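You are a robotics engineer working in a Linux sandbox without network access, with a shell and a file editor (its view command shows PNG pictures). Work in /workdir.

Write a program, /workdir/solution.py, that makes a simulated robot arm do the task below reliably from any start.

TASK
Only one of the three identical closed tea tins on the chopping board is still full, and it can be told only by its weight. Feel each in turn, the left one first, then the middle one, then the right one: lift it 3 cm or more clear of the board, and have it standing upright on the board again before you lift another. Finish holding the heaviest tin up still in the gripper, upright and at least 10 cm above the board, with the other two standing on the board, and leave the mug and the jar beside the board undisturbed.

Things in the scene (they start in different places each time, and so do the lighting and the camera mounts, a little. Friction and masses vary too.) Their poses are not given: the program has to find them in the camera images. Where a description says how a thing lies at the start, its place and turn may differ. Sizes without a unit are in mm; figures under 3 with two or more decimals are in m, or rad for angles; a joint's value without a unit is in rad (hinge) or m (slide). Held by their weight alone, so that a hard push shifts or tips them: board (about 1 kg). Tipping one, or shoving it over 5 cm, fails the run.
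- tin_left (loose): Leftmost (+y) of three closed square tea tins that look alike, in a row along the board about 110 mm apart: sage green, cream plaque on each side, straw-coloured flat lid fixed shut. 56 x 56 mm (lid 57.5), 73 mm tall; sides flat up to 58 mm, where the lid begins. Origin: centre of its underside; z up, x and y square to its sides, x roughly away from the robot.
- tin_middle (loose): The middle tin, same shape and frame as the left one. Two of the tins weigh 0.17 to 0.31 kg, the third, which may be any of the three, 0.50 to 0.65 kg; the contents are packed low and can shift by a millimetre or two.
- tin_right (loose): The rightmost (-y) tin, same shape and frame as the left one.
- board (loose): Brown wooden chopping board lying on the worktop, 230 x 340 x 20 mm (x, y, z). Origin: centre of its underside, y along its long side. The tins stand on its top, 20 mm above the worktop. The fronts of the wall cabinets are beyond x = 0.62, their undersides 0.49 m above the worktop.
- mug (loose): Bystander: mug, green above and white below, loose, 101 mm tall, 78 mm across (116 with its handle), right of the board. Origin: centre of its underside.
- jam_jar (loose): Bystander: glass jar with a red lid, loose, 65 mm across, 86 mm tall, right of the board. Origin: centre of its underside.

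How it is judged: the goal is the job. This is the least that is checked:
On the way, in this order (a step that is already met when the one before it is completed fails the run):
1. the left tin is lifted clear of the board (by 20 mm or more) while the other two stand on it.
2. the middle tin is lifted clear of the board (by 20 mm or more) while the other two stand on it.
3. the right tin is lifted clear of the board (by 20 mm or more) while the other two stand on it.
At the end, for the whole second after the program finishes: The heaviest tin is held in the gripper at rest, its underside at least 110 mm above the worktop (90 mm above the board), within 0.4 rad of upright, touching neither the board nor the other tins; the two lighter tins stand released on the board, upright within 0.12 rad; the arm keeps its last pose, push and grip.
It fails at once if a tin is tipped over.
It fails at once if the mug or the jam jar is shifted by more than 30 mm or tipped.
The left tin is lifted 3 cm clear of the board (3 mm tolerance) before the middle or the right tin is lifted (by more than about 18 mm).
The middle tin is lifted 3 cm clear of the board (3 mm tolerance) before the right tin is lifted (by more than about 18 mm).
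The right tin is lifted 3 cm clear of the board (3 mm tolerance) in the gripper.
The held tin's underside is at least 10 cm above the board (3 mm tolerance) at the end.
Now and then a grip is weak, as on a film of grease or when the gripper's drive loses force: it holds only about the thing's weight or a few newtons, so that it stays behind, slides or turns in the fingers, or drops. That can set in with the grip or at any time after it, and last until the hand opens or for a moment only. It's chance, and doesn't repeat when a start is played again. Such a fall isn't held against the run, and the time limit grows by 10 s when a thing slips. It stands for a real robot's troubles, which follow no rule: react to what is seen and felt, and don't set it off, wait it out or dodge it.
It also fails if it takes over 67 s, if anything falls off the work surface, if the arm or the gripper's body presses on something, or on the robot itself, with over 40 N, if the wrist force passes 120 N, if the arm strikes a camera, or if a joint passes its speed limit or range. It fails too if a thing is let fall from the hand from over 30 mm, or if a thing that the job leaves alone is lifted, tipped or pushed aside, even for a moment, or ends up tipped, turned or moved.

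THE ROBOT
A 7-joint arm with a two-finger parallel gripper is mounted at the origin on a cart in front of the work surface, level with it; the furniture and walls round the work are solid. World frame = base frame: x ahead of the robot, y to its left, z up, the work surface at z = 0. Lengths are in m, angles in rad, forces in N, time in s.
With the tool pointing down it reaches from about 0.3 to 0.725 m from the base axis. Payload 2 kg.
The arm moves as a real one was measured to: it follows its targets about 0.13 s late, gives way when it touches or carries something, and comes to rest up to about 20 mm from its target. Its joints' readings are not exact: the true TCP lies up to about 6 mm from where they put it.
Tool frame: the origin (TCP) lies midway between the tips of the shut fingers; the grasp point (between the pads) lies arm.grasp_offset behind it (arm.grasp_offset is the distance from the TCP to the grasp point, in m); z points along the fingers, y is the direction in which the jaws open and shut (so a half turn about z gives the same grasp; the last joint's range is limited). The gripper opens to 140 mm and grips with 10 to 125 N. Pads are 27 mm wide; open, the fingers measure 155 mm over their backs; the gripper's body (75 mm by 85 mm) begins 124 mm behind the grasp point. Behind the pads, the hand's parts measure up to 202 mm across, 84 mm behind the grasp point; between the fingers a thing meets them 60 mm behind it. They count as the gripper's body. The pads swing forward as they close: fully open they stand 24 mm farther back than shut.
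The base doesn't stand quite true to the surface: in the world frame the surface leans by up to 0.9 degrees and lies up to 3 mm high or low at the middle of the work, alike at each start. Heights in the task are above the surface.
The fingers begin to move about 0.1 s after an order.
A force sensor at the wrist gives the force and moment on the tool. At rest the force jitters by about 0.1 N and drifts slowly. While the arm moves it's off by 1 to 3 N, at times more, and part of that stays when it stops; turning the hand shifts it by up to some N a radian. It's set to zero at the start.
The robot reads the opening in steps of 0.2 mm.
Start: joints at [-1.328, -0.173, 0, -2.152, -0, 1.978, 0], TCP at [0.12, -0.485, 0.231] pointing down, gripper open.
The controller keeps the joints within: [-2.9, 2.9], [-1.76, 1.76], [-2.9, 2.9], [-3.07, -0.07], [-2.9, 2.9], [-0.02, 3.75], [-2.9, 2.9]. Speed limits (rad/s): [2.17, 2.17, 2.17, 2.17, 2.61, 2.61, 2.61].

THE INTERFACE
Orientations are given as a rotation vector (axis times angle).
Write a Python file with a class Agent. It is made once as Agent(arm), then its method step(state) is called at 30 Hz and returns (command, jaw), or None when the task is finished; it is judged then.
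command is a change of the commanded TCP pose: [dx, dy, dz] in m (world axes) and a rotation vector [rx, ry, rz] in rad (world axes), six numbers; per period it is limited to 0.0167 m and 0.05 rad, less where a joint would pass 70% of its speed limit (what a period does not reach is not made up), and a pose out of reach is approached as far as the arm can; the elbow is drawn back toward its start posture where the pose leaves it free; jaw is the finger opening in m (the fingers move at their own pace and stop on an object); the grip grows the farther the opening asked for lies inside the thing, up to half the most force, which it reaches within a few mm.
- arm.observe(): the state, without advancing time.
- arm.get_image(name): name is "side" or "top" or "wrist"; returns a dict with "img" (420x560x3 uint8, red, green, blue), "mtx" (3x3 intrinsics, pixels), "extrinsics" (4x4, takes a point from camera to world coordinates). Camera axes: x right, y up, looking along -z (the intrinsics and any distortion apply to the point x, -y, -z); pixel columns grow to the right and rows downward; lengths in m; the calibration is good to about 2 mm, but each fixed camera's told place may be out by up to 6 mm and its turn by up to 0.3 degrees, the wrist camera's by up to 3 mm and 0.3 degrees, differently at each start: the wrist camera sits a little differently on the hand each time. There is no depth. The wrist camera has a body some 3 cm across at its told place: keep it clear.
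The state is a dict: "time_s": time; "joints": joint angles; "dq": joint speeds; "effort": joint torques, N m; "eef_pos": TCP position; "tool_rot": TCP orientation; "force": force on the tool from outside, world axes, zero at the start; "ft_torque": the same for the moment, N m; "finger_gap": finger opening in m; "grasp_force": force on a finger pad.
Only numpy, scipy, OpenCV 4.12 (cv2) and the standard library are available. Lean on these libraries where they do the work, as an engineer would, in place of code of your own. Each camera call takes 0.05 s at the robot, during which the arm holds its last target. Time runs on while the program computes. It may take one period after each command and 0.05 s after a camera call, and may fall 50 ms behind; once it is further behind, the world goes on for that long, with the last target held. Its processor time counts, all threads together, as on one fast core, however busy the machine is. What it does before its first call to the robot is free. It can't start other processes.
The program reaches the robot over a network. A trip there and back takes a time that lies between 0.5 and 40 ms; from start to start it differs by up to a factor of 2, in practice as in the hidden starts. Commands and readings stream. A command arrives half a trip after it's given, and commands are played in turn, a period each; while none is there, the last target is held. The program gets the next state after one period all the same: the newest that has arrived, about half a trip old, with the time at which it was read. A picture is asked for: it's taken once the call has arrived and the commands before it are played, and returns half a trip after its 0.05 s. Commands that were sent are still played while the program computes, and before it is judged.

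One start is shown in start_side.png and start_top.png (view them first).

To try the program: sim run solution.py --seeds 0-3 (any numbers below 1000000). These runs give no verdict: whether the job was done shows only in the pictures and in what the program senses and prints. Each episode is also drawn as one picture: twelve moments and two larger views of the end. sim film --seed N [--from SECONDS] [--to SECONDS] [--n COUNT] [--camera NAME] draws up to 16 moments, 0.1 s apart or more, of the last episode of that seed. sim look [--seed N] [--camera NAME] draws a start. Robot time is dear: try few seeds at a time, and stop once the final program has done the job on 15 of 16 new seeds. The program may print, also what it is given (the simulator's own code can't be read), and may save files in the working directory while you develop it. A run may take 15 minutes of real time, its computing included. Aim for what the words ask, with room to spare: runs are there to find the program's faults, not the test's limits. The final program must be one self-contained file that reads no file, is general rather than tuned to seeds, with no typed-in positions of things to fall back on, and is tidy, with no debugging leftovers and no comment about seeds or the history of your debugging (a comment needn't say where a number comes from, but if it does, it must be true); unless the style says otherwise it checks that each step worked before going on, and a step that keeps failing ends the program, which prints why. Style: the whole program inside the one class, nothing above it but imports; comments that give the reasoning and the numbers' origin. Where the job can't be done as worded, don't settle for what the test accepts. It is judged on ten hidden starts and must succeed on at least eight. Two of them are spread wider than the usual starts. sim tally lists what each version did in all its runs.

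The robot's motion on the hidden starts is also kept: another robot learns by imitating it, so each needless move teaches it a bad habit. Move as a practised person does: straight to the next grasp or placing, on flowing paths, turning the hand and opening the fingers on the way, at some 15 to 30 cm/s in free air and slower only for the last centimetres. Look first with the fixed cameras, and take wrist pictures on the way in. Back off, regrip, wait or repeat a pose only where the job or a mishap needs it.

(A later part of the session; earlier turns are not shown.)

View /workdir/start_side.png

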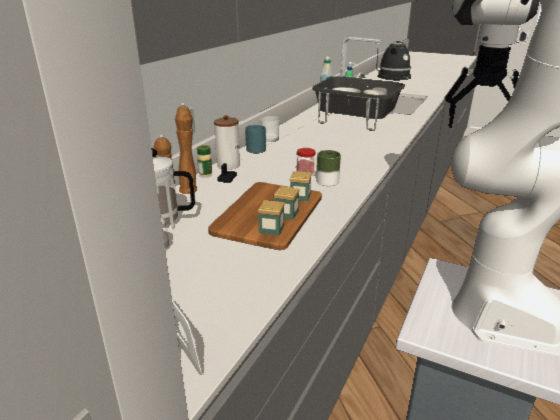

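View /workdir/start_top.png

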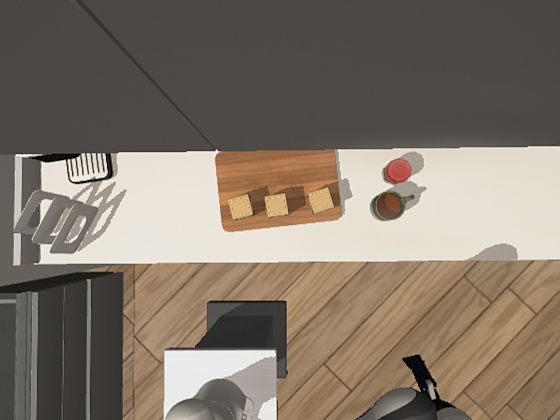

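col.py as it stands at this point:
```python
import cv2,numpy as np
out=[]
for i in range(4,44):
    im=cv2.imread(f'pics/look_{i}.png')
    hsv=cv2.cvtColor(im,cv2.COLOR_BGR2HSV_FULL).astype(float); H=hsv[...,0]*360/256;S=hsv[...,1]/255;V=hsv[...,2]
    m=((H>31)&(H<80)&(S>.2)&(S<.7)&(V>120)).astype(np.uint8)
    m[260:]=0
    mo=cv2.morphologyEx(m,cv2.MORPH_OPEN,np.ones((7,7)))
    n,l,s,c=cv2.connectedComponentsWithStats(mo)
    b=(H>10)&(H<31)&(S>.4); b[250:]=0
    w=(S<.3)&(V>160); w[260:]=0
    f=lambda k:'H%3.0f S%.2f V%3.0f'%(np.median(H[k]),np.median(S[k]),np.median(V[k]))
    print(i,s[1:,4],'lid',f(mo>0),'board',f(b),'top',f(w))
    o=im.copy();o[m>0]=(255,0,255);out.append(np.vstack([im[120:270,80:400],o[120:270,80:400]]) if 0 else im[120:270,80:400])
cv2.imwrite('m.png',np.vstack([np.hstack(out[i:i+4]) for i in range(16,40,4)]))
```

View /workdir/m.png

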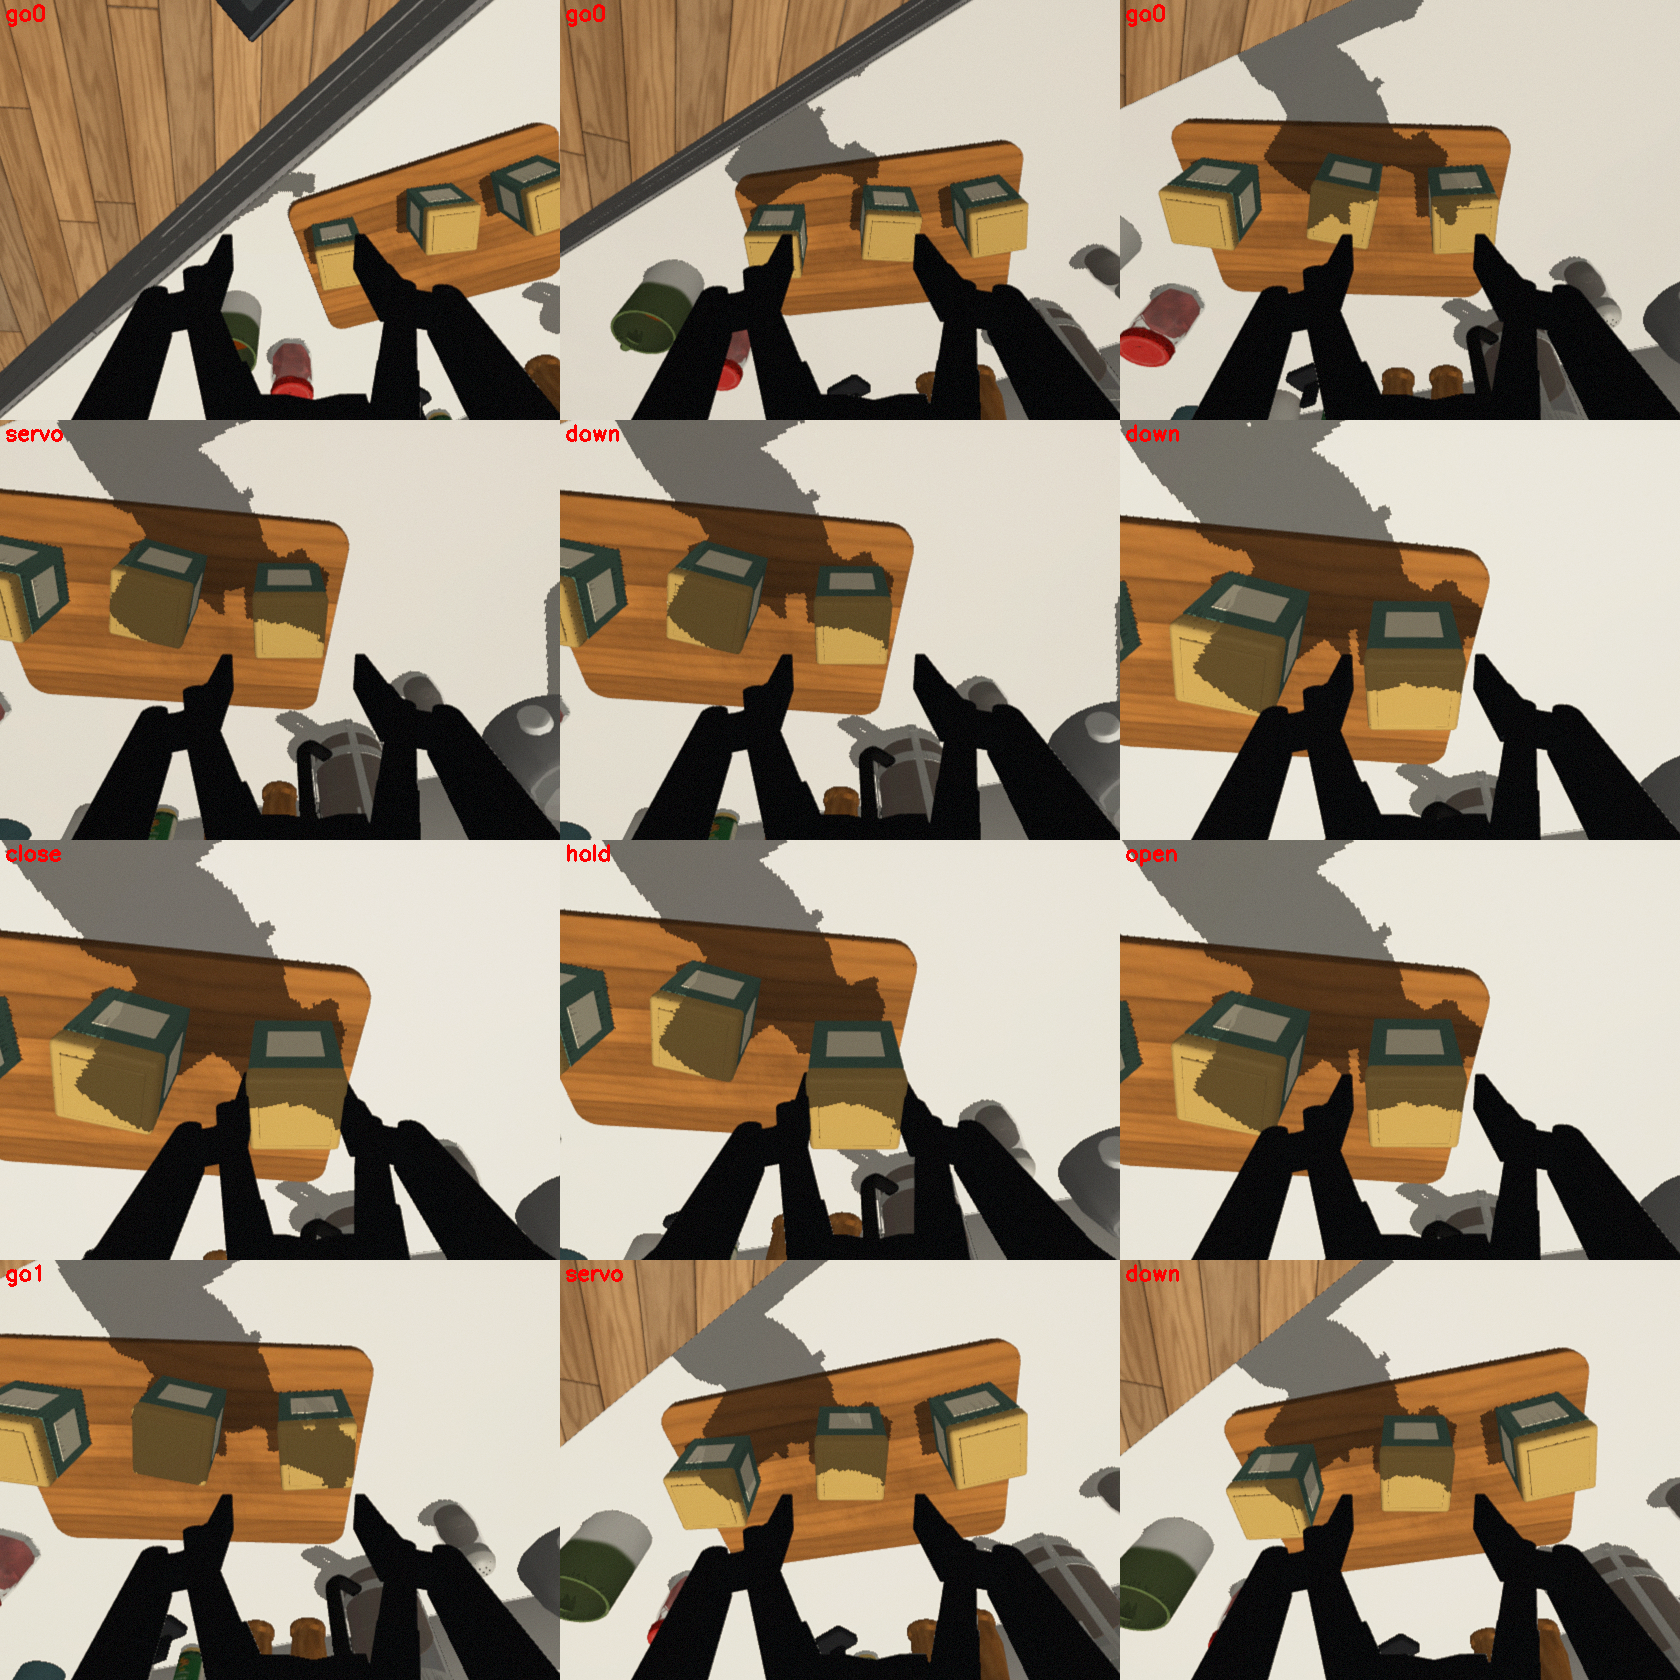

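```bash
cd /workdir; cat > dyn.py <<'E'
import pickle,glob,cv2,numpy as np,time
from scipy.optimize import least_squares
from scipy.spatial.transform import Rotation as Rot
np.set_printoptions(precision=3,suppress=True,linewidth=200)
log,ims=pickle.load(open(sorted(glob.glob('data/e_*'))[-1],'rb'))
t=np.array([l['time_s'] for l in log]);c=np.array([l['cmd'] for l in log]);e=np.array([l['eef_pos'] for l in log]);tag=np.array([l['tag'] for l in log])
print(np.diff(t)[45:70])
tt=np.arange(0,t[-1],.005)
from scipy.signal import lfilter
def model(d,tau):
    u=c[np.clip(np.searchsorted(t,tt-d)-1,0,None)]; a=np.exp(-.005/tau)
    y=lfilter([1-a],[1,-a],u-c[0],axis=0)+c[0]
    return np.c_[[np.interp(t,tt,y[:,i]) for i in range(3)]].T
m=~np.isin(tag,['up','hold','put','close'])
for d in (0,.02,.04,.06,.08,.1,.12): print(d,[round(1000*np.std((model(d,tau)-e)[m],axis=0).mean(),2) for tau in (.03,.05,.07,.09,.11,.13,.15,.18)])
def proj(P,d):
    q=(P-d['extrinsics'][:3,3])@d['extrinsics'][:3,:3];K=d['mtx']
    return np.c_[K[0,2]+K[0,0]*q[:,0]/-q[:,2],K[1,2]+K[1,1]*q[:,1]/q[:,2]]
box=np.array([[x,y,z] for x in(-.02875,.02875) for y in(-.02875,.02875) for z in(0,-.015)])
def hull(p,d):
    u=proj(box@Rot.from_rotvec([0,0,p[3]]).as_matrix().T+p[:3],d)
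    return u[cv2.convexHull(u.astype(np.float32),returnPoints=False)[:,0]]
tins=[(0.5933,-0.0003,.093,-0.2956),(0.546,-0.0992,.093,-0.5838),(0.5042,-0.2200,.093,-0.517)]
out=[]
for d in ims[1:]:
    im=cv2.blur(d['img'],(3,3)).astype(np.float32)/255;hsv=cv2.cvtColor(im,cv2.COLOR_RGB2HSV);H,S,V=cv2.split(hsv)
    mk=cv2.morphologyEx(((H>35)&(H<80)&(S>.3)&(V>.15)).astype(np.uint8),cv2.MORPH_OPEN,np.ones((5,5)))
    cs=[q[:,0].astype(float) for q in cv2.findContours(mk,0,1)[0] if len(q)>100]
    o=d['img'][...,::-1].copy(); s=''
    for p0 in tins:
        p0=np.array(p0);u=hull(p0,d).mean(0);q=min(cs,key=lambda q:np.linalg.norm(q.mean(0)-u))
        if np.linalg.norm(q.mean(0)-u)>45: s+=' '*38;continue
        def res(p):
            h=hull(p,d);E=np.roll(h,-1,0)-h;n=np.c_[E[:,1],-E[:,0]]/np.linalg.norm(E,axis=1)[:,None]
            return (q@n.T-(n*h).sum(1)).max(1)+.5
        r=least_squares(res,p0,loss='cauchy',x_scale=[.001,.001,.001,.02])
        cv2.polylines(o,[(hull(r.x,d)*16).astype(np.int32)],True,(0,0,255),1,16,4); o[q[:,1].astype(int),q[:,0].astype(int)]=(255,0,0)
        s+='%6.1f %6.1f %6.1f %6.1f in%.2f |  '%(*(r.x[:3]*1000),np.degrees(r.x[3]),np.mean(abs(r.fun)<1.5))
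    print('%-6s z%3.0f'%(d['tag'],d['st']['eef_pos'][2]*1000),s); out.append(o)
cv2.imwrite('m.png',cv2.resize(np.vstack([np.hstack([out[i][100:330] for i in (2,5)]),np.hstack([out[i][100:330] for i in (7,9)])]),None,fx=1.6,fy=1.6))
E
python3 dyn.py
```

View /workdir/m.png

```text
[0.033 0.033 0.033 0.033 0.033 0.033 0.033 0.033 0.1   0.033 0.033 0.033 0.033 0.033 0.033 0.033 0.033 0.033 0.033 0.033 0.033 0.092 0.033 0.033 0.033]
0 [np.float64(10.99), np.float64(9.86), np.float64(8.74), np.float64(7.66), np.float64(6.64), np.float64(5.73), np.float64(4.96), np.float64(4.29)]
0.02 [np.float64(10.01), np.float64(8.83), np.float64(7.71), np.float64(6.66), np.float64(5.71), np.float64(4.91), np.float64(4.35), np.float64(4.14)]
0.04 [np.float64(8.72), np.float64(7.64), np.float64(6.6), np.float64(5.64), np.float64(4.83), np.float64(4.25), np.float64(4.02), np.float64(4.31)]
0.06 [np.float64(7.71), np.float64(6.63), np.float64(5.64), np.float64(4.8), np.float64(4.19), np.float64(3.94), np.float64(4.05), np.float64(4.74)]
0.08 [np.float64(6.66), np.float64(5.66), np.float64(4.79), np.float64(4.15), np.float64(3.88), np.float64(3.99), np.float64(4.39), np.float64(5.39)]
0.1 [np.float64(5.55), np.float64(4.72), np.float64(4.1), np.float64(3.84), np.float64(3.95), np.float64(4.37), np.float64(5.02), np.float64(6.25)]
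0.12 [np.float64(4.83), np.float64(4.13), np.float64(3.82), np.float64(3.91), np.float64(4.32), np.float64(4.97), np.float64(5.78), np.float64(7.16)]
go0    z212  608.9    6.8   76.8  -16.5 in0.70 |   557.4  -98.3   79.9  -32.7 in1.00 |   516.0 -226.5   77.8  -29.3 in0.74 |  
go0    z178  602.8    2.1   84.0  -16.3 in1.00 |   554.3 -101.7   83.4  -33.0 in0.96 |   564.3 -313.1  -43.7  -28.8 in0.79 |  
go0    z143  600.4   -0.2   86.8  -16.6 in0.79 |   552.9 -103.0   85.7  -33.2 in0.90 |   510.7 -231.7   84.1  -29.6 in1.00 |  
servo  z129  599.7   -1.3   87.2  -16.5 in1.00 |   551.7 -104.0   86.8  -33.2 in0.99 |   509.0 -234.3   84.8  -29.8 in0.63 |  
down   z115  600.2   -1.4   86.8  -16.2 in1.00 |   551.6 -104.2   87.1  -33.4 in0.99 |   509.6 -236.2   83.5  -29.8 in0.61 |  
down   z 53  600.3   -1.1   90.3  -16.4 in1.00 |   552.1 -104.5   89.9  -33.7 in0.94 |                                        
close  z 54  602.4   -0.6   90.1  -15.8 in0.93 |   552.1 -104.5   89.8  -33.6 in1.00 |                                        
hold   z103                                        551.6 -104.3   88.1  -33.4 in0.99 |                                        
open   z 54  598.9   -0.2   89.9  -16.4 in1.00 |   552.0 -104.2   89.8  -33.7 in0.95 |                                        
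go1    z124  598.3   -0.2   87.3  -16.5 in1.00 |   551.9 -104.2   85.8  -33.5 in1.00 |   508.5 -233.1   85.7  -29.7 in0.71 |  
servo  z132  599.2    0.6   87.3  -16.6 in1.00 |   552.5 -103.3   86.3  -33.2 in1.00 |   510.4 -231.0   85.2  -29.7 in1.00 |  
down   z118  599.8    0.7   87.0  -16.3 in1.00 |   552.7 -103.5   86.6  -33.2 in0.99 |   510.7 -230.9   85.6  -29.7 in0.96 |  
down   z 58  601.9    0.8   88.3  -16.2 in0.87 |   553.2 -103.5   89.7  -33.4 in1.00 |   512.6 -234.4   86.1  -29.9 in0.71 |  
close  z 60  601.7    0.7   88.4  -16.2 in0.97 |   553.5 -108.1   89.1  -32.5 in0.97 |   512.2 -233.4   86.9  -29.9 in0.86 |  
hold   z 99  600.7    0.6   87.7  -16.4 in1.00 |                                         511.4 -231.6   86.2  -29.9 in0.92 |  
open   z 60  601.8    0.7   88.3  -16.2 in0.87 |   547.4 -108.8   89.6  -32.9 in1.00 |   512.4 -233.8   86.5  -29.7 in0.71 |  
go2    z130  600.6    2.2   85.8  -16.4 in1.00 |   546.6 -107.9   86.6  -32.9 in1.00 |   510.4 -228.8   85.8  -30.0 in0.94 |  
servo  z131                                        548.5 -103.4   85.0  -32.9 in1.00 |   510.4 -224.2   86.9  -29.2 in1.00 |  
down   z120                                        548.6 -103.4   85.0  -32.8 in1.00 |   510.7 -224.3   86.6  -28.8 in1.00 |  
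down   z 59                                        550.1 -103.1   87.0  -32.7 in0.98 |   512.0 -224.6   88.3  -29.0 in0.98 |  
close  z 59                                        550.1 -103.0   87.0  -32.7 in0.98 |   515.0 -221.3   88.7  -29.0 in0.92 |  
hold   z106                                        548.9 -103.3   85.9  -32.8 in1.00 |                                        
open   z 59                                        550.0 -103.1   87.0  -32.7 in0.98 |   512.8 -219.8   88.8  -29.4 in1.00 |
```

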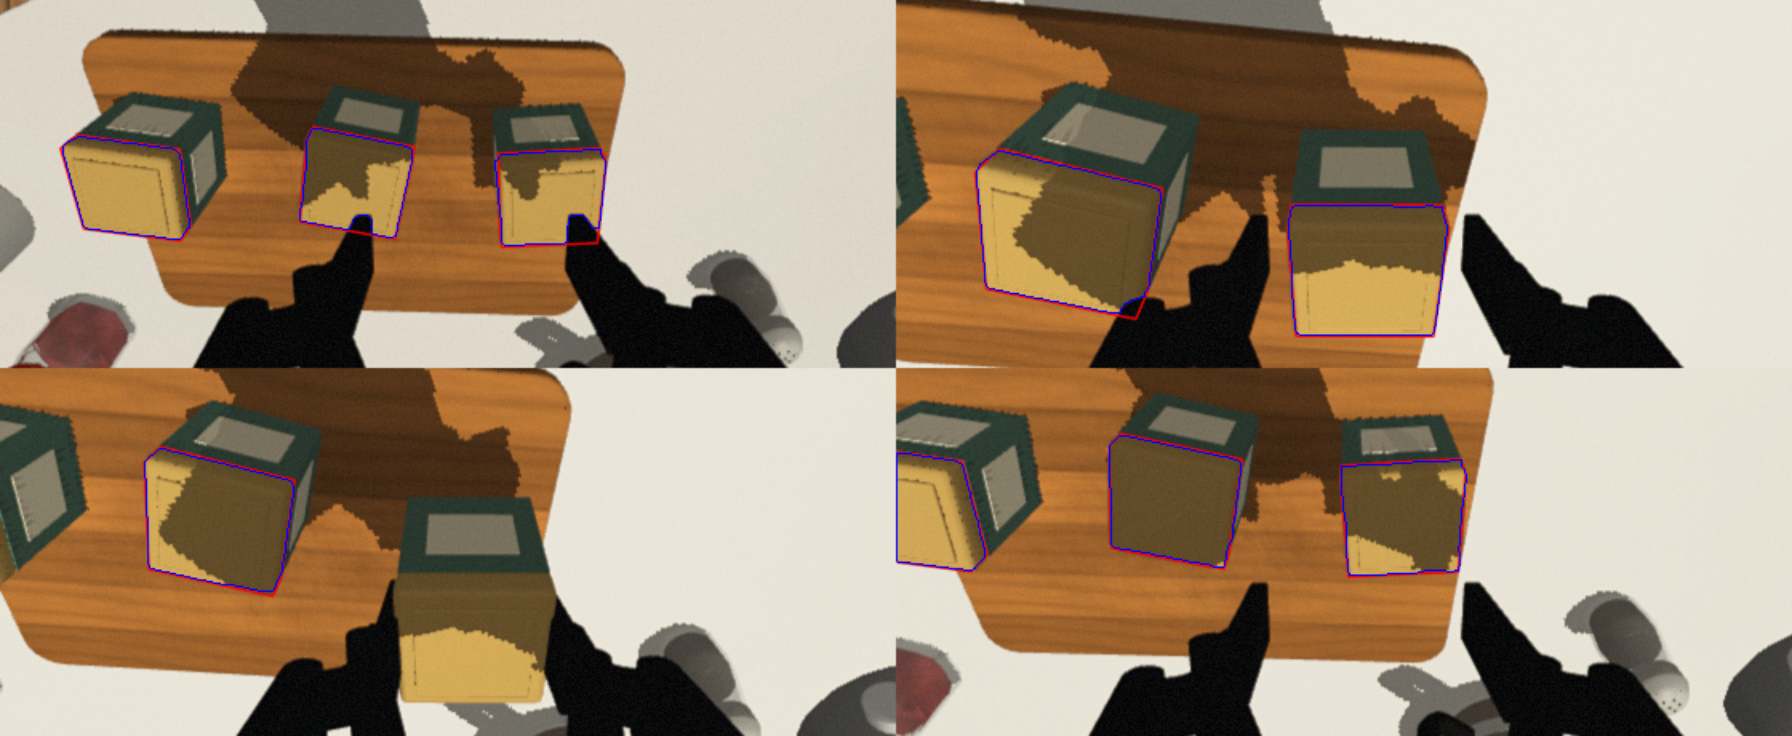

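```bash
cd /workdir; cat > solution.py <<'E'
from collections import deque
from itertools import combinations

import cv2
import numpy as np
from scipy.optimize import least_squares
from scipy.spatial.transform import Rotation


class Agent:
    """Weighs three tins in turn with the wrist sensor and ends holding up the heaviest.

    The top camera finds the lids; the wrist camera refines each one on the way in and checks
    the tin in the hand. A vertical hand would put the wrist into the wall cabinets over a far
    tin, so the hand leans back toward the robot. It leans about the jaw axis, which keeps the
    pads flat on the tin, so the jaws lie along the row and the fingers go between the tins.

    A hand pose is [x, y, z, yaw, lean] of the TCP, a lid pose [x, y, z, yaw, pitch] of the
    middle of its top. The job is a generator that yields once per control period.
    """

    class Failure(Exception):
        """A step that keeps failing; ends the program."""

    NAMES = ("left", "middle", "right")
    PERIOD = 1 / 30
    ATTEMPTS = 4

    # Sizes from the task description.
    LID_WIDTH = 0.0575
    LID_DEPTH = 0.073 - 0.058
    LID_HEIGHT = 0.020 + 0.073         # board and tin
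    FINGER = (0.155 - 0.140) / 2       # thickness: width over the backs less the opening
    CABINET_X, CABINET_Z = 0.62, 0.49
    WEIGHT_GAP = (0.50 - 0.31) * 9.81  # least difference between the full tin and another

    GRASP_DEPTH = 0.020     # grasp point below the lid's top: the tin hangs from the pads
    PASS_HEIGHT = 0.035     # TCP above the lids when crossing them
    WRIST_ROOM = 0.09       # about 6 cm of wrist radius and 3 cm to spare
    SQUEEZE = 0.046         # well inside the tin, for the full grip (reads 54 mm and 64 N)
    FIRM_GRIP = 30.0        # N, half of that
    SAG = 0.015             # measured give of the arm under the full tin
    FEEL_LIFT = 0.047       # 3 cm asked for
    FINAL_LIFT = 0.125      # 10 cm asked for
    LIFT_SLACK = 0.010      # this far short still leaves room over what is asked

    SPEED = 0.27            # m/s in free air
    TURN_SPEED = 0.9        # rad/s
    DELAY, LAG = 0.10, 0.09  # s, dead time and time constant fitted to logged moves

    def __init__(self, arm):
        self.arm = arm
        self.job = self.do_job()
        self.state = None
        self.lids = []
        self.row_yaw = self.lean = 0.0

        self.jaw = 0.14
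        self.goal = None            # pose at which all planned strokes end
        self.strokes = []           # (change of pose, start, duration), summed so that they blend
        self.clock = 0.0            # counts commands, so a picture never makes the path jump
        self.commanded = None       # (position, rotation) that the commands so far add up to
        self.history = deque(maxlen=12)
        self.expected = None        # where an arm with lag but no friction would be
        self.drift = np.zeros(3)    # how far friction keeps the real arm from there
        self.steering = True

        self.loads = deque(maxlen=10)  # latest readings of the downward force
        self.tare = 0.0
        self.gripped = None         # lid, lid as seen from the camera, and hand height at the grip
        self.slid = 0.0             # how far the tin has come down in the fingers since

    def step(self, state):
        if self.state is None:
            self.begin(state)
        elapsed = state["time_s"] - self.state["time_s"]
        self.state = state
        self.loads.append(-state["force"][2])
        self.track_drift(elapsed)
        try:
            next(self.job)
        except StopIteration:
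            return None
        except self.Failure as why:
            print(f"Giving up: {why}.")
            return None
        return self.command(), self.jaw

    # ------------------------------------------------------------------ the job

    def do_job(self):
        self.find_tins()
        weights = np.zeros(3)
        for tin in range(3):
            if tin:
                yield from self.put_back(tin - 1)
            weights[tin] = yield from self.pick_up(tin, self.FEEL_LIFT)
        held = 2

        # The full tin must stand out; if it doesn't, a reading was off: feel the best two again.
        for attempt in range(self.ATTEMPTS):
            second, heaviest = np.argsort(weights)[1:]
            if weights[heaviest] - weights[second] > self.WEIGHT_GAP / 2:
                break
            if attempt == self.ATTEMPTS - 1:
                raise self.Failure(f"no tin is clearly the heaviest ({weights.round(1)} N)")
            for tin in (second, heaviest):
                yield from self.put_back(held)
                weights[tin] = yield from self.pick_up(tin, self.FEEL_LIFT)
                held = tin

        if held != heaviest or (yield from self.lift(held, self.FINAL_LIFT)) is None:
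            yield from self.put_back(held)
            yield from self.pick_up(heaviest, self.FINAL_LIFT)
        print(f"Weights {weights.round(1)} N: holding the {self.NAMES[heaviest]} tin.")

    def pick_up(self, tin, height):
        """Ends with the tin held still `height` above the board; returns its weight."""
        for _ in range(self.ATTEMPTS):
            if not (yield from self.reach(tin)):
                continue
            if not (yield from self.grip(tin)):
                yield from self.release(tin)
                continue
            weight = yield from self.lift(tin, height)
            if weight is not None:
                return weight
            yield from self.put_back(tin)
        raise self.Failure(f"could not pick up the {self.NAMES[tin]} tin")

    def reach(self, tin):
        """Brings the open fingers down on either side of the tin; False if they didn't get there."""
        self.steering = True
        self.jaw = self.opening(tin)
        change = self.grasp_pose(tin) - self.goal
        # After a slip the hand is usually still over the tin and can go straight down again.
        if np.hypot(*change[:2]) > 0.008 or abs(change[3]) > 0.12:
            yield from self.cross_to(tin)
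        elif self.goal[2] > self.lids[tin][2] and not self.locate(tin):
            yield from self.look_again(tin)

        change = self.grasp_pose(tin) - self.goal
        self.stroke(change * [1, 1, 0, 1, 1], 0.4)
        self.stroke(change * [0, 0, 1, 0, 0], self.duration(change[2], 0.17))
        free = np.mean(self.loads)
        for _ in self.follow(settle=0.3):
            # Twice the sensor's error in motion: a finger has landed on a lid.
            if self.load() < free - 6.0:
                print(f"Touched something on the way down to the {self.NAMES[tin]} tin.")
                yield from self.look_again(tin)
                return False
            yield

        # The jaws centre the tin, so a few millimetres don't matter; more is made up first.
        for _ in range(self.ATTEMPTS):
            error = self.grasp_pose(tin)[:3] - self.state["eef_pos"]
            if np.hypot(*error[:2]) < 0.008 and abs(error[2]) < 0.010:
                return True
            self.stroke([0, 0, np.clip(error[2], -0.01, 0.01), 0, 0], 0.3)
            yield from self.follow(settle=0.2)
        yield from self.look_again(tin)
        return False

    def cross_to(self, tin):
        """Arcs over the lids to above the tin, taking a wrist picture as the hand slows down."""
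        change = self.grasp_pose(tin) - self.goal
        climb = self.lids[tin][2] + self.PASS_HEIGHT - self.goal[2]
        across = max(self.duration(np.hypot(*change[:2]), self.SPEED),
                     self.duration(change[3], self.TURN_SPEED))
        wait = 0.0
        if climb > 0:
            # The sideways move sets in once the fingertips are out from between the tins.
            rise = self.duration(climb, self.SPEED)
            wait = 0.6 * rise if climb > self.PASS_HEIGHT else 0.0
            self.stroke([0, 0, climb, 0, 0], rise)
        else:
            self.stroke([0, 0, climb, 0, 0], across)

        # The long way in from the start is bowed out to keep 0.4 m from the base axis.
        middle = self.goal[:2] + change[:2] / 2
        bow = np.r_[middle * max(0.4 / np.hypot(*middle) - 1, 0), 0, 0, 0]
        self.stroke(bow, across / 2, wait)
        self.stroke(-bow, across / 2, wait + across / 2)
        self.stroke(change * [1, 1, 0, 1, 1], across, wait)

        yield from self.follow(settle=-0.2)
        if not self.locate(tin):
            yield from self.look_again(tin)
        self.jaw = self.opening(tin)

    def look_again(self, tin):
        """Finds the tin from a still hand above the lids, higher each time for a wider view."""
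        for attempt in range(self.ATTEMPTS):
            if self.state["eef_pos"][2] < self.lids[tin][2] + self.PASS_HEIGHT / 2:
                self.halt()
            climb = max(self.lids[tin][2] + self.PASS_HEIGHT + 0.02 * attempt - self.goal[2], 0)
            self.stroke([0, 0, climb, 0, 0], self.duration(climb, self.SPEED))
            yield from self.follow(settle=0.2)
            if self.locate(tin):
                return
        raise self.Failure(f"the {self.NAMES[tin]} tin is not to be seen standing on the board")

    def grip(self, tin):
        """Closes on the tin and notes how it sits in the hand; False unless the grip is firm."""
        self.steering = False
        self.jaw = self.SQUEEZE
        # The fingers need over 0.15 s to reach the tin: time to read the empty hand at rest.
        yield from self.wait(0.15)
        self.tare = self.load(6)
        for _ in self.wait(0.8):
            if self.holding():
                break
            yield
        yield
        picture = self.arm.get_image("wrist")
        lid = self.fit_lid(picture, self.outlines(picture), self.lids[tin], "held")
        if lid is None or not self.holding():
            print(f"No firm grip on the {self.NAMES[tin]} tin.")
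            return False
        self.lids[tin] = lid
        self.gripped = lid, self.in_camera(picture, lid[:3]), self.state["eef_pos"][2]
        self.slid = 0.0
        return True

    def lift(self, tin, height):
        """Raises the gripped tin to `height` and returns its weight, or None if it slipped."""
        rest, seat, hand = self.gripped
        rise = height + self.SAG - max(self.goal[2] - hand, 0)
        for _ in range(self.ATTEMPTS):
            self.stroke([0, 0, rise, 0, 0], self.duration(rise, 0.18))
            # 0.3 s for the arm to arrive and stop ringing, then 0.3 s of readings.
            for _ in self.follow(settle=0.6):
                if not self.holding():
                    print(f"The grip on the {self.NAMES[tin]} tin gave way.")
                    return None
                yield
            weight = self.load(9) - self.tare

            # Grease leaves the grip force as it was: only a picture shows that the tin came along.
            picture = self.arm.get_image("wrist")
            guess = np.r_[picture["extrinsics"][:3] @ np.r_[seat, 1], rest[3:]]
            lid = self.fit_lid(picture, self.outlines(picture), guess, "held")
            if lid is not None:
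                self.slid = max(guess[2] - lid[2], 0)
            if lid is None or np.linalg.norm(lid[:3] - guess[:3]) > 0.005 or abs(lid[4]) > 0.15:
                print(f"The {self.NAMES[tin]} tin moved in the fingers.")
                return None
            rise = height - (lid[2] - rest[2])
            if rise < self.LIFT_SLACK:
                # The next tin is in view too, which sharpens the aim of the move to it.
                if tin < 2 and height == self.FEEL_LIFT:
                    self.locate(tin + 1, picture)
                return weight
        print(f"The {self.NAMES[tin]} tin did not come up far enough.")
        return None

    def put_back(self, tin):
        """Lowers the tin until the board carries it and lets go; stops short if it drops out."""
        if self.clock < self.end_of_strokes():
            self.halt()
        landing = self.gripped[2] + self.slid
        # Aimed a little below the board, so that the hand has nearly stopped when the tin lands.
        drop = landing - 0.002 - self.goal[2]
        for _ in range(self.ATTEMPTS):
            self.stroke([0, 0, drop, 0, 0], self.duration(drop, 0.14))
            for _ in self.follow(settle=0.3):
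                lost = self.state["finger_gap"] < self.SQUEEZE + 0.004
                pressing = self.load() < self.tare - 4.0
                if lost or pressing:
                    self.halt()
                if lost or pressing or self.state["eef_pos"][2] < landing + 0.0015:
                    yield from self.release(tin)
                    return
                yield
            drop = -0.006
        raise self.Failure(f"the {self.NAMES[tin]} tin did not come down on the board")

    def release(self, tin):
        """Opens the hand and makes sure that the tin stands on its own."""
        self.jaw = self.opening(tin)
        for _ in self.wait(1.0):
            if self.state["finger_gap"] > self.jaw - 0.008:
                break
            yield
        else:
            raise self.Failure("the gripper does not open")
        if not self.locate(tin):
            yield from self.look_again(tin)

    # ------------------------------------------------------------------ touch and grasp geometry

    def load(self, readings=2):
        return np.mean(list(self.loads)[-readings:])

    def holding(self):
        return (self.state["grasp_force"] > self.FIRM_GRIP
                and abs(self.state["finger_gap"] - self.LID_WIDTH) < 0.007)

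    def grasp_pose(self, tin):
        x, y, z, yaw, _ = self.lids[tin]
        along_fingers = self.orientation(yaw, self.lean).apply([0, 0, self.arm.grasp_offset])
        return np.r_[[x, y, z - self.GRASP_DEPTH] + along_fingers, yaw, self.lean]

    def opening(self, tin):
        """The opening that puts a finger midway between the tin and its nearest neighbour."""
        gaps = [np.linalg.norm(other[:2] - self.lids[tin][:2]) - self.LID_WIDTH
                for index, other in enumerate(self.lids) if index != tin]
        # 4 mm for a neighbour that is turned; at least 8 mm of play beside the tin itself, and
        # no wider than needed, as the mug may stand close to the end of the board.
        return self.LID_WIDTH + np.clip(min(gaps) - 0.004 - self.FINGER, 0.016, 0.028)

    # ------------------------------------------------------------------ vision

    def find_tins(self):
        """Finds the row of three lids in the top view and the lean that clears the cabinets."""
        for _ in range(self.ATTEMPTS):
            picture = self.arm.get_image("top")
            lids = []
            for outline in self.outlines(picture):
                flat = self.on_plane(picture, outline[0], self.LID_HEIGHT)
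                centre, sides, angle = cv2.minAreaRect(flat.astype(np.float32))
                if np.allclose(sides, self.LID_WIDTH, atol=0.02):
                    guess = np.r_[centre, self.LID_HEIGHT, np.radians(angle), 0]
                    lids.append(self.fit_lid(picture, [outline], guess, "distant"))
            lids = sorted((lid for lid in lids if lid is not None), key=lambda lid: -lid[1])
            row = min(combinations(lids, 3), key=self.row_misfit, default=None)
            if row is not None and self.row_misfit(row) < 0.15:
                break
        else:
            raise self.Failure("no row of three tins in the top view")

        along = row[0] - row[2]
        self.row_yaw = np.arctan2(-along[0], along[1])
        self.lids = [self.square_to_row(lid) for lid in row]
        # The lever is shortest with the tin held high: from the TCP up to the cabinets' underside.
        lever = self.CABINET_Z - (self.LID_HEIGHT - self.GRASP_DEPTH + self.FINAL_LIFT)
        slope = max((x + self.WRIST_ROOM - self.CABINET_X) / (lever * np.cos(yaw))
                    for x, _, _, yaw, _ in self.lids)
        self.lean = np.clip(np.arctan(slope), 0.3, 0.6)

    @staticmethod
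    def row_misfit(row):
        """How far three lids are from a straight row with the 110 mm spacing of the task."""
        first, second = np.diff(np.array(row)[:, :2], axis=0)
        return (abs(np.linalg.norm(first) - 0.11) + abs(np.linalg.norm(second) - 0.11)
                + np.linalg.norm(first - second))

    def square_to_row(self, lid):
        """Of a square's four like turns, takes the one that faces across the row."""
        turn = (lid[3] - self.row_yaw + np.pi / 4) % (np.pi / 2) - np.pi / 4
        return np.r_[lid[:3], self.row_yaw + turn, 0]

    def locate(self, tin, picture=None):
        """Updates the tin's pose from the wrist camera; False unless it is seen standing."""
        picture = picture or self.arm.get_image("wrist")
        outlines = self.outlines(picture)
        known = self.lids[tin]
        # A tin that was dropped may have turned: an eighth of a turn is the worst case.
        for turn in (0, np.pi / 4):
            lid = self.fit_lid(picture, outlines, known + [0, 0, 0, turn, 0], "standing")
            if lid is None or abs(lid[2] - self.LID_HEIGHT) > 0.016:
                continue
            if np.argmin([np.linalg.norm(lid[:2] - other[:2]) for other in self.lids]) == tin:
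                self.lids[tin] = self.square_to_row(lid)
                return True
        return False

    @staticmethod
    def outlines(picture):
        """Outlines of the straw-coloured patches, each with a flag for its unobstructed points.

        Hue and saturation hardly change in the arm's shadow. In sample pictures the lids were
        10 degrees or more yellower than the board and 0.2 or more above the worktop in
        saturation, so the limits lie midway, reckoned from what this picture shows of both.
        """
        smooth = cv2.blur(picture["img"], (3, 3)).astype(np.float32) / 255
        hue, saturation, value = cv2.split(cv2.cvtColor(smooth, cv2.COLOR_RGB2HSV))
        h, s, v = hue[::4, ::4], saturation[::4, ::4], value[::4, ::4]
        wood, worktop = h[(h > 12) & (h < 34) & (s > 0.48) & (v > 0.2)], s[(s < 0.25) & (v > 0.5)]
        if not wood.size or not worktop.size:
            return []
        straw = ((hue > np.median(wood) + 5.5) & (hue < 85)
                 & (saturation > np.median(worktop) + 0.12) & (value > 0.12))
        patch = np.ones((5, 5), np.uint8)
        straw = cv2.morphologyEx(straw.astype(np.uint8), cv2.MORPH_OPEN, patch)
        # Where a patch meets the black fingers or the picture's edge, it may be cut off.
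        cut = cv2.dilate((value < 0.09).astype(np.uint8), np.ones((7, 7), np.uint8),
                         borderType=cv2.BORDER_CONSTANT, borderValue=1)
        contours = cv2.findContours(straw, cv2.RETR_EXTERNAL, cv2.CHAIN_APPROX_NONE)[0]
        return [(c[:, 0].astype(float), cut[c[:, 0, 1], c[:, 0, 0]] == 0)
                for c in contours if len(c) > 45]

    def fit_lid(self, picture, outlines, guess, situation):
        """Fits the lid's silhouette to the outline nearest to `guess`; None if it doesn't match."""
        expected = self.silhouette(picture, guess)
        centre, size = expected.mean(0), np.ptp(expected, axis=0).mean()
        outlines = [o for o in outlines if np.ptp(o[0], axis=0).mean() > 0.55 * size]
        if not outlines:
            return None
        points, clear = min(outlines, key=lambda o: np.linalg.norm(o[0].mean(0) - centre))
        shift = np.diff(self.on_plane(picture, np.array([centre, points.mean(0)]), guess[2]), axis=0)
        if situation == "standing":
            points = points[clear]
        if len(points) < 30:
            return None
        stride = 1 + len(points) // 100
        points = points[::stride]

        def distances(lid):
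            corners = self.silhouette(picture, lid)
            edges = np.roll(corners, -1, axis=0) - corners
            normals = edges[:, ::-1] * [1, -1] / np.linalg.norm(edges, axis=1, keepdims=True)
            # A contour runs through the outermost pixels kept, about one inside the true edge.
            return (points @ normals.T - (normals * corners).sum(1)).max(1) + 1.0

        # From afar the lid's size says nothing about its height; only a held tin can pitch.
        spread = {"distant": [1e-4, 1e-3], "standing": [0.005, 1e-3], "held": [0.05, 0.3]}[situation]
        prior = np.array([guess[2], 0.0])

        def residuals(lid):
            return np.r_[distances(lid), (lid[[2, 4]] - prior) / spread]

        start = np.r_[guess[:2] + shift[0], guess[2:4], 0]
        lid = least_squares(residuals, start, loss="soft_l1", x_scale=[1, 1, 1, 20, 20],
                            ftol=1e-3, max_nfev=15).x
        on_edge = np.abs(distances(lid)) < 2.0
        corners = self.silhouette(picture, lid)
        perimeter = np.abs(np.roll(corners, -1, axis=0) - corners).max(1).sum()
        return lid if on_edge.mean() > 0.8 and stride * on_edge.sum() > 0.6 * perimeter else None

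    def silhouette(self, picture, lid):
        """Corners, in pixels, of the outline of a lid at the given pose."""
        half = self.LID_WIDTH / 2
        box = [(x, y, z) for x in (-half, half) for y in (-half, half) for z in (0, -self.LID_DEPTH)]
        turn = Rotation.from_euler("yz", [lid[4], lid[3]])
        seen = self.in_camera(picture, turn.apply(box) + lid[:3]) @ picture["mtx"].T
        pixels = seen[:, :2] / seen[:, 2:]
        return pixels[cv2.convexHull(pixels.astype(np.float32), returnPoints=False)[:, 0]]

    @staticmethod
    def in_camera(picture, points):
        """World points in the camera's frame, with y down and z ahead as the intrinsics want."""
        pose = picture["extrinsics"]
        return (points - pose[:3, 3]) @ pose[:3, :3] * [1, -1, -1]

    @staticmethod
    def on_plane(picture, pixels, height):
        """World x and y at which the pixels' rays meet the given height."""
        pose = picture["extrinsics"]
        rays = np.c_[pixels, np.ones(len(pixels))] @ np.linalg.inv(picture["mtx"]).T
        rays = rays * [1, -1, -1] @ pose[:3, :3].T
        return pose[:2, 3] + rays[:, :2] * (height - pose[2, 3]) / rays[:, 2:]

    # ------------------------------------------------------------------ motion

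    def begin(self, state):
        self.state = state
        position, rotation = np.array(state["eef_pos"]), Rotation.from_rotvec(state["tool_rot"])
        tool_x = rotation.apply([1, 0, 0])
        self.goal = np.r_[position, np.arctan2(tool_x[1], tool_x[0]), 0]
        self.commanded = position, rotation
        self.expected = position.copy()
        self.history.append(np.r_[state["time_s"], position])

    @staticmethod
    def orientation(yaw, lean):
        """Fingers down, their tips swung forward by `lean`, the whole turned by `yaw`."""
        return Rotation.from_euler("xyz", [np.pi, -lean, yaw])

    @staticmethod
    def duration(distance, speed):
        """Time for a stroke that peaks at about `speed`, speeding up and slowing down included."""
        return abs(distance) / speed + 0.35

    def stroke(self, change, duration, wait=0.0):
        self.strokes.append((np.array(change, float), self.clock + wait, duration))
        self.goal = self.goal + change

    def end_of_strokes(self):
        return max((start + duration for _, start, duration in self.strokes), default=self.clock)

    def reference(self):
        """The planned pose now: each stroke cruises between two smooth ramps of speed."""
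        pose = self.goal.copy()
        for change, start, duration in self.strokes:
            ramp = min(0.4, duration / 2)
            times = self.clock - start - np.array([0, duration - ramp])
            u = np.clip(times / ramp, 0, 1)
            covered = ramp * (u ** 3 - u ** 4 / 2) + np.maximum(times - ramp, 0)
            pose -= change * (1 - (covered[0] - covered[1]) / (duration - ramp))
        return pose

    def halt(self):
        """Drops the plan and takes back the height by which the target runs ahead of the arm."""
        self.goal = self.reference()
        self.goal[2] = self.state["eef_pos"][2]
        self.strokes = []

    def follow(self, settle):
        """Lets the planned strokes run until `settle` seconds after (or before) their end."""
        yield from self.wait(self.end_of_strokes() + settle - self.clock)

    def wait(self, seconds):
        for _ in range(round(seconds / self.PERIOD)):
            yield

    def track_drift(self, elapsed):
        """Estimates the sideways error that friction leaves, so that commands can cancel it."""
        times, *path = np.array(self.history).T
        sent = [np.interp(self.state["time_s"] - self.DELAY, times, axis) for axis in path]
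        behind = sent - self.expected
        self.expected = self.expected + behind * (1 - np.exp(-elapsed / self.LAG))
        if self.steering:
            # At speed the error is mostly one of timing, which must not be learnt.
            trust = 1 / (1 + (np.hypot(*behind[:2]) / self.LAG / 0.05) ** 2)
            error = self.state["eef_pos"] - self.expected - self.drift
            self.drift[:2] += trust * 0.12 * error[:2]

    def command(self):
        self.clock += self.PERIOD
        pose = self.reference()
        self.strokes = [s for s in self.strokes if s[1] + s[2] > self.clock]
        position, rotation = self.commanded
        shift = pose[:3] - self.drift - position
        turn = (self.orientation(*pose[3:]) * rotation.inv()).as_rotvec()
        # Kept inside the limits per period, so that the running sum stays that of the robot.
        shift *= 0.016 / max(np.linalg.norm(shift), 0.016)
        turn *= 0.048 / max(np.linalg.norm(turn), 0.048)
        self.commanded = position + shift, Rotation.from_rotvec(turn) * rotation
        self.history.append(np.r_[self.state["time_s"], self.commanded[0]])
        return np.r_[shift, turn]
E
python3 - <<'E'
s=open('/workdir/solution.py').read()
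s=s.replace('''            guess = np.r_[picture["extrinsics"][:3] @ np.r_[seat, 1], rest[3:]]''','''            guess = np.r_[picture["extrinsics"][:3] @ np.r_[seat * [1, -1, -1], 1], rest[3:]]''')
open('/workdir/solution.py','w').write(s)
E
cat > wrap.txt <<'E'

import pickle, time
Base=Agent
class Spy:
    def __init__(s,arm,ag): s.a=arm; s.ag=ag; s.grasp_offset=arm.grasp_offset
    def observe(s): return s.a.observe()
    def get_image(s,n):
        d=s.a.get_image(n); s.ag.ims.append(dict(d,t=s.ag.state['time_s'],name=n)); return d
class Agent(Base):
    def __init__(s,arm):
        s.ims=[];s.log=[];s.fits=[];s.ev=[]
        super().__init__(Spy(arm,s))
    def fit_lid(s,p,o,g,sit):
        t=time.process_time(); r=super().fit_lid(p,o,g,sit); s.fits.append((len(s.ims)-1,g.copy(),sit,r,time.process_time()-t)); return r
    def where(s):
        g=s.job;n=[]
        while g is not None and g.gi_frame: n.append(g.gi_code.co_name); tin=g.gi_frame.f_locals.get('tin',locals().get('tin')); g=g.gi_yieldfrom
        n=[k for k in n if k not in('wait','follow')]
        return (n[-1] if n else 'end'),locals().get('tin')
    def step(s,st):
        r=super().step(st)
        w,tin=s.where()
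        s.log.append(dict(st,tag=w,tin=tin,ref=s.reference(),drift=s.drift.copy(),jaw=s.jaw,tare=s.tare,lids=np.array(s.lids)))
        if r is None:
            k='%d'%(time.time_ns()//1000%10**10); print('log',k)
            pickle.dump((s.log,s.ims,s.fits),open('/workdir/data/r_%s.pkl'%k,'wb'))
        return r
E
cat > t_top.py <<'E'
import pickle,glob,cv2,numpy as np,time
from solution import Agent
np.set_printoptions(precision=3,suppress=True,linewidth=200)
d=pickle.load(open(sorted(glob.glob('data/p_*'))[0],'rb'))['top']
class A:
    def get_image(s,n): return dict(d,img=im)
for i in range(4,44):
    im=cv2.imread(f'pics/look_{i}.png')[...,::-1].copy(); a=Agent(A()); t=time.time()
    try: a.find_tins(); print(i,np.array(a.lids)[:,[0,1,3]].ravel(),round(a.row_misfit(a.lids),3),round(a.lean,2),round(time.time()-t,3))
    except a.Failure as e: print(i,e)
E
python3 t_top.py
```

```text
4 [ 0.543  0.033 -0.389  0.518 -0.07  -0.272  0.478 -0.167 -0.32 ] 0.025 0.3 0.046
5 [ 0.524  0.162 -0.523  0.495  0.073 -0.401  0.47  -0.032 -0.17 ] 0.034 0.3 0.022
6 [ 0.542  0.072 -0.034  0.54  -0.045  0.154  0.528 -0.136  0.139] 0.052 0.3 0.019
7 [ 0.532  0.157  0.222  0.552  0.037 -0.019  0.548 -0.072  0.08 ] 0.038 0.3 0.018
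8 [ 0.47   0.192  0.06   0.469  0.084  0.054  0.488 -0.027  0.124] 0.025 0.3 0.035
9 [ 0.538  0.032  0.116  0.519 -0.083 -0.207  0.515 -0.182  0.063] 0.04 0.3 0.02
10 [ 0.535 -0.017  0.029  0.524 -0.105 -0.168  0.516 -0.216  0.055] 0.044 0.3 0.023
11 [ 0.538  0.01  -0.608  0.504 -0.102 -0.418  0.448 -0.203 -0.307] 0.037 0.3 0.017
12 [ 0.533  0.178 -0.427  0.516  0.085 -0.274  0.463 -0.023 -0.302] 0.064 0.3 0.017
13 [ 0.542  0.171 -0.386  0.535  0.062 -0.116  0.488 -0.051 -0.251] 0.052 0.3 0.019
14 [ 0.456  0.046  0.243  0.472 -0.062  0.051  0.495 -0.164  0.164] 0.015 0.3 0.018
15 [ 0.513  0.102 -0.268  0.49   0.012 -0.08   0.469 -0.094 -0.059] 0.035 0.3 0.022
16 [ 0.541  0.061  0.193  0.536 -0.032  0.158  0.548 -0.139  0.248] 0.04 0.3 0.019
17 [ 0.505  0.068 -0.034  0.512 -0.051 -0.012  0.493 -0.139 -0.207] 0.069 0.3 0.021
18 [ 0.46   0.055  0.041  0.452 -0.061  0.112  0.463 -0.152 -0.156] 0.057 0.3 0.02
19 [ 0.507  0.197 -0.175  0.485  0.096 -0.224  0.462 -0.015 -0.155] 0.02 0.3 0.018
20 [ 0.504 -0.046  0.418  0.535 -0.141  0.135  0.554 -0.254  0.346] 0.035 0.3 0.02
21 [ 0.509  0.134 -0.063  0.531  0.021  0.18   0.545 -0.093  0.169] 0.016 0.3 0.017
22 [ 0.517  0.003  0.011  0.488 -0.107 -0.321  0.479 -0.218 -0.054] 0.025 0.3 0.022
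23 [ 0.547  0.031 -0.347  0.518 -0.08  -0.294  0.478 -0.18  -0.28 ] 0.023 0.3 0.021
24 [ 0.559  0.012 -0.394  0.538 -0.089 -0.247  0.511 -0.21  -0.197] 0.044 0.3 0.023
25 [ 0.48  -0.089  0.247  0.498 -0.194  0.3    0.518 -0.288  0.108] 0.029 0.3 0.021
26 [ 0.477  0.1    0.239  0.516 -0.009  0.299  0.562 -0.097  0.285] 0.039 0.3 0.015
27 [ 0.56   0.1   -0.2    0.535 -0.002 -0.217  0.538 -0.109 -0.136] 0.036 0.3 0.02
28 [ 0.496  0.186  0.324  0.525  0.088  0.294  0.553 -0.032  0.1  ] 0.045 0.3 0.016
29 [ 0.547 -0.002 -0.444  0.502 -0.094 -0.36   0.482 -0.189 -0.554] 0.045 0.3 0.022
30 [ 0.545  0.096 -0.24   0.528 -0.016 -0.017  0.531 -0.126  0.034] 0.023 0.3 0.019
31 [ 0.475 -0.155 -0.006  0.495 -0.255  0.274  0.505 -0.364 -0.032] 0.023 0.3 0.02
32 [ 0.53   0.06  -0.104  0.511 -0.057 -0.152  0.488 -0.153 -0.147] 0.042 0.3 0.02
33 [ 0.454  0.007 -0.043  0.437 -0.096 -0.216  0.427 -0.206  0.014] 0.016 0.3 0.024
34 no row of three tins in the top view
35 [ 0.45   0.007  0.226  0.473 -0.081 -0.059  0.485 -0.2   -0.107] 0.06 0.3 0.022
36 [ 0.472  0.124  0.287  0.481  0.009  0.132  0.504 -0.08   0.045] 0.053 0.3 0.018
37 [ 0.501  0.035 -0.115  0.505 -0.079  0.126  0.512 -0.186 -0.064] 0.014 0.3 0.021
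38 [ 0.49   0.086 -0.02   0.478 -0.013 -0.181  0.483 -0.117 -0.004] 0.034 0.3 0.028
39 [ 0.525 -0.018 -0.156  0.525 -0.126 -0.023  0.499 -0.242 -0.068] 0.037 0.3 0.021
40 [ 0.558  0.188 -0.427  0.512  0.084 -0.562  0.466 -0.028 -0.428] 0.023 0.3 0.026
41 [ 0.55   0.048 -0.269  0.506 -0.046 -0.188  0.469 -0.151 -0.104] 0.02 0.3 0.023
42 [ 0.556  0.001 -0.174  0.52  -0.112 -0.129  0.499 -0.211 -0.39 ] 0.038 0.3 0.019
43 [ 0.496  0.021  0.094  0.508 -0.081  0.284  0.521 -0.192 -0.02 ] 0.018 0.3 0.023
```

```bash
cd /workdir; cat > t2.py <<'E'
import pickle,glob,cv2,numpy as np,time
from solution import Agent
d=pickle.load(open(sorted(glob.glob('data/p_*'))[0],'rb'))['top']
o=[]
for i in (34,24,23,17):
    im=cv2.imread(f'pics/look_{i}.png'); p=dict(d,img=im[...,::-1].copy())
    for pts,c in Agent.outlines(p): im[pts[:,1].astype(int),pts[:,0].astype(int)]=(255,0,0)
    o.append(im[130:330,110:370])
cv2.imwrite('m.png',cv2.resize(np.vstack([np.hstack(o[:2]),np.hstack(o[2:])]),None,fx=3,fy=3,interpolation=0))
E
python3 t2.py
```

View /workdir/m.png

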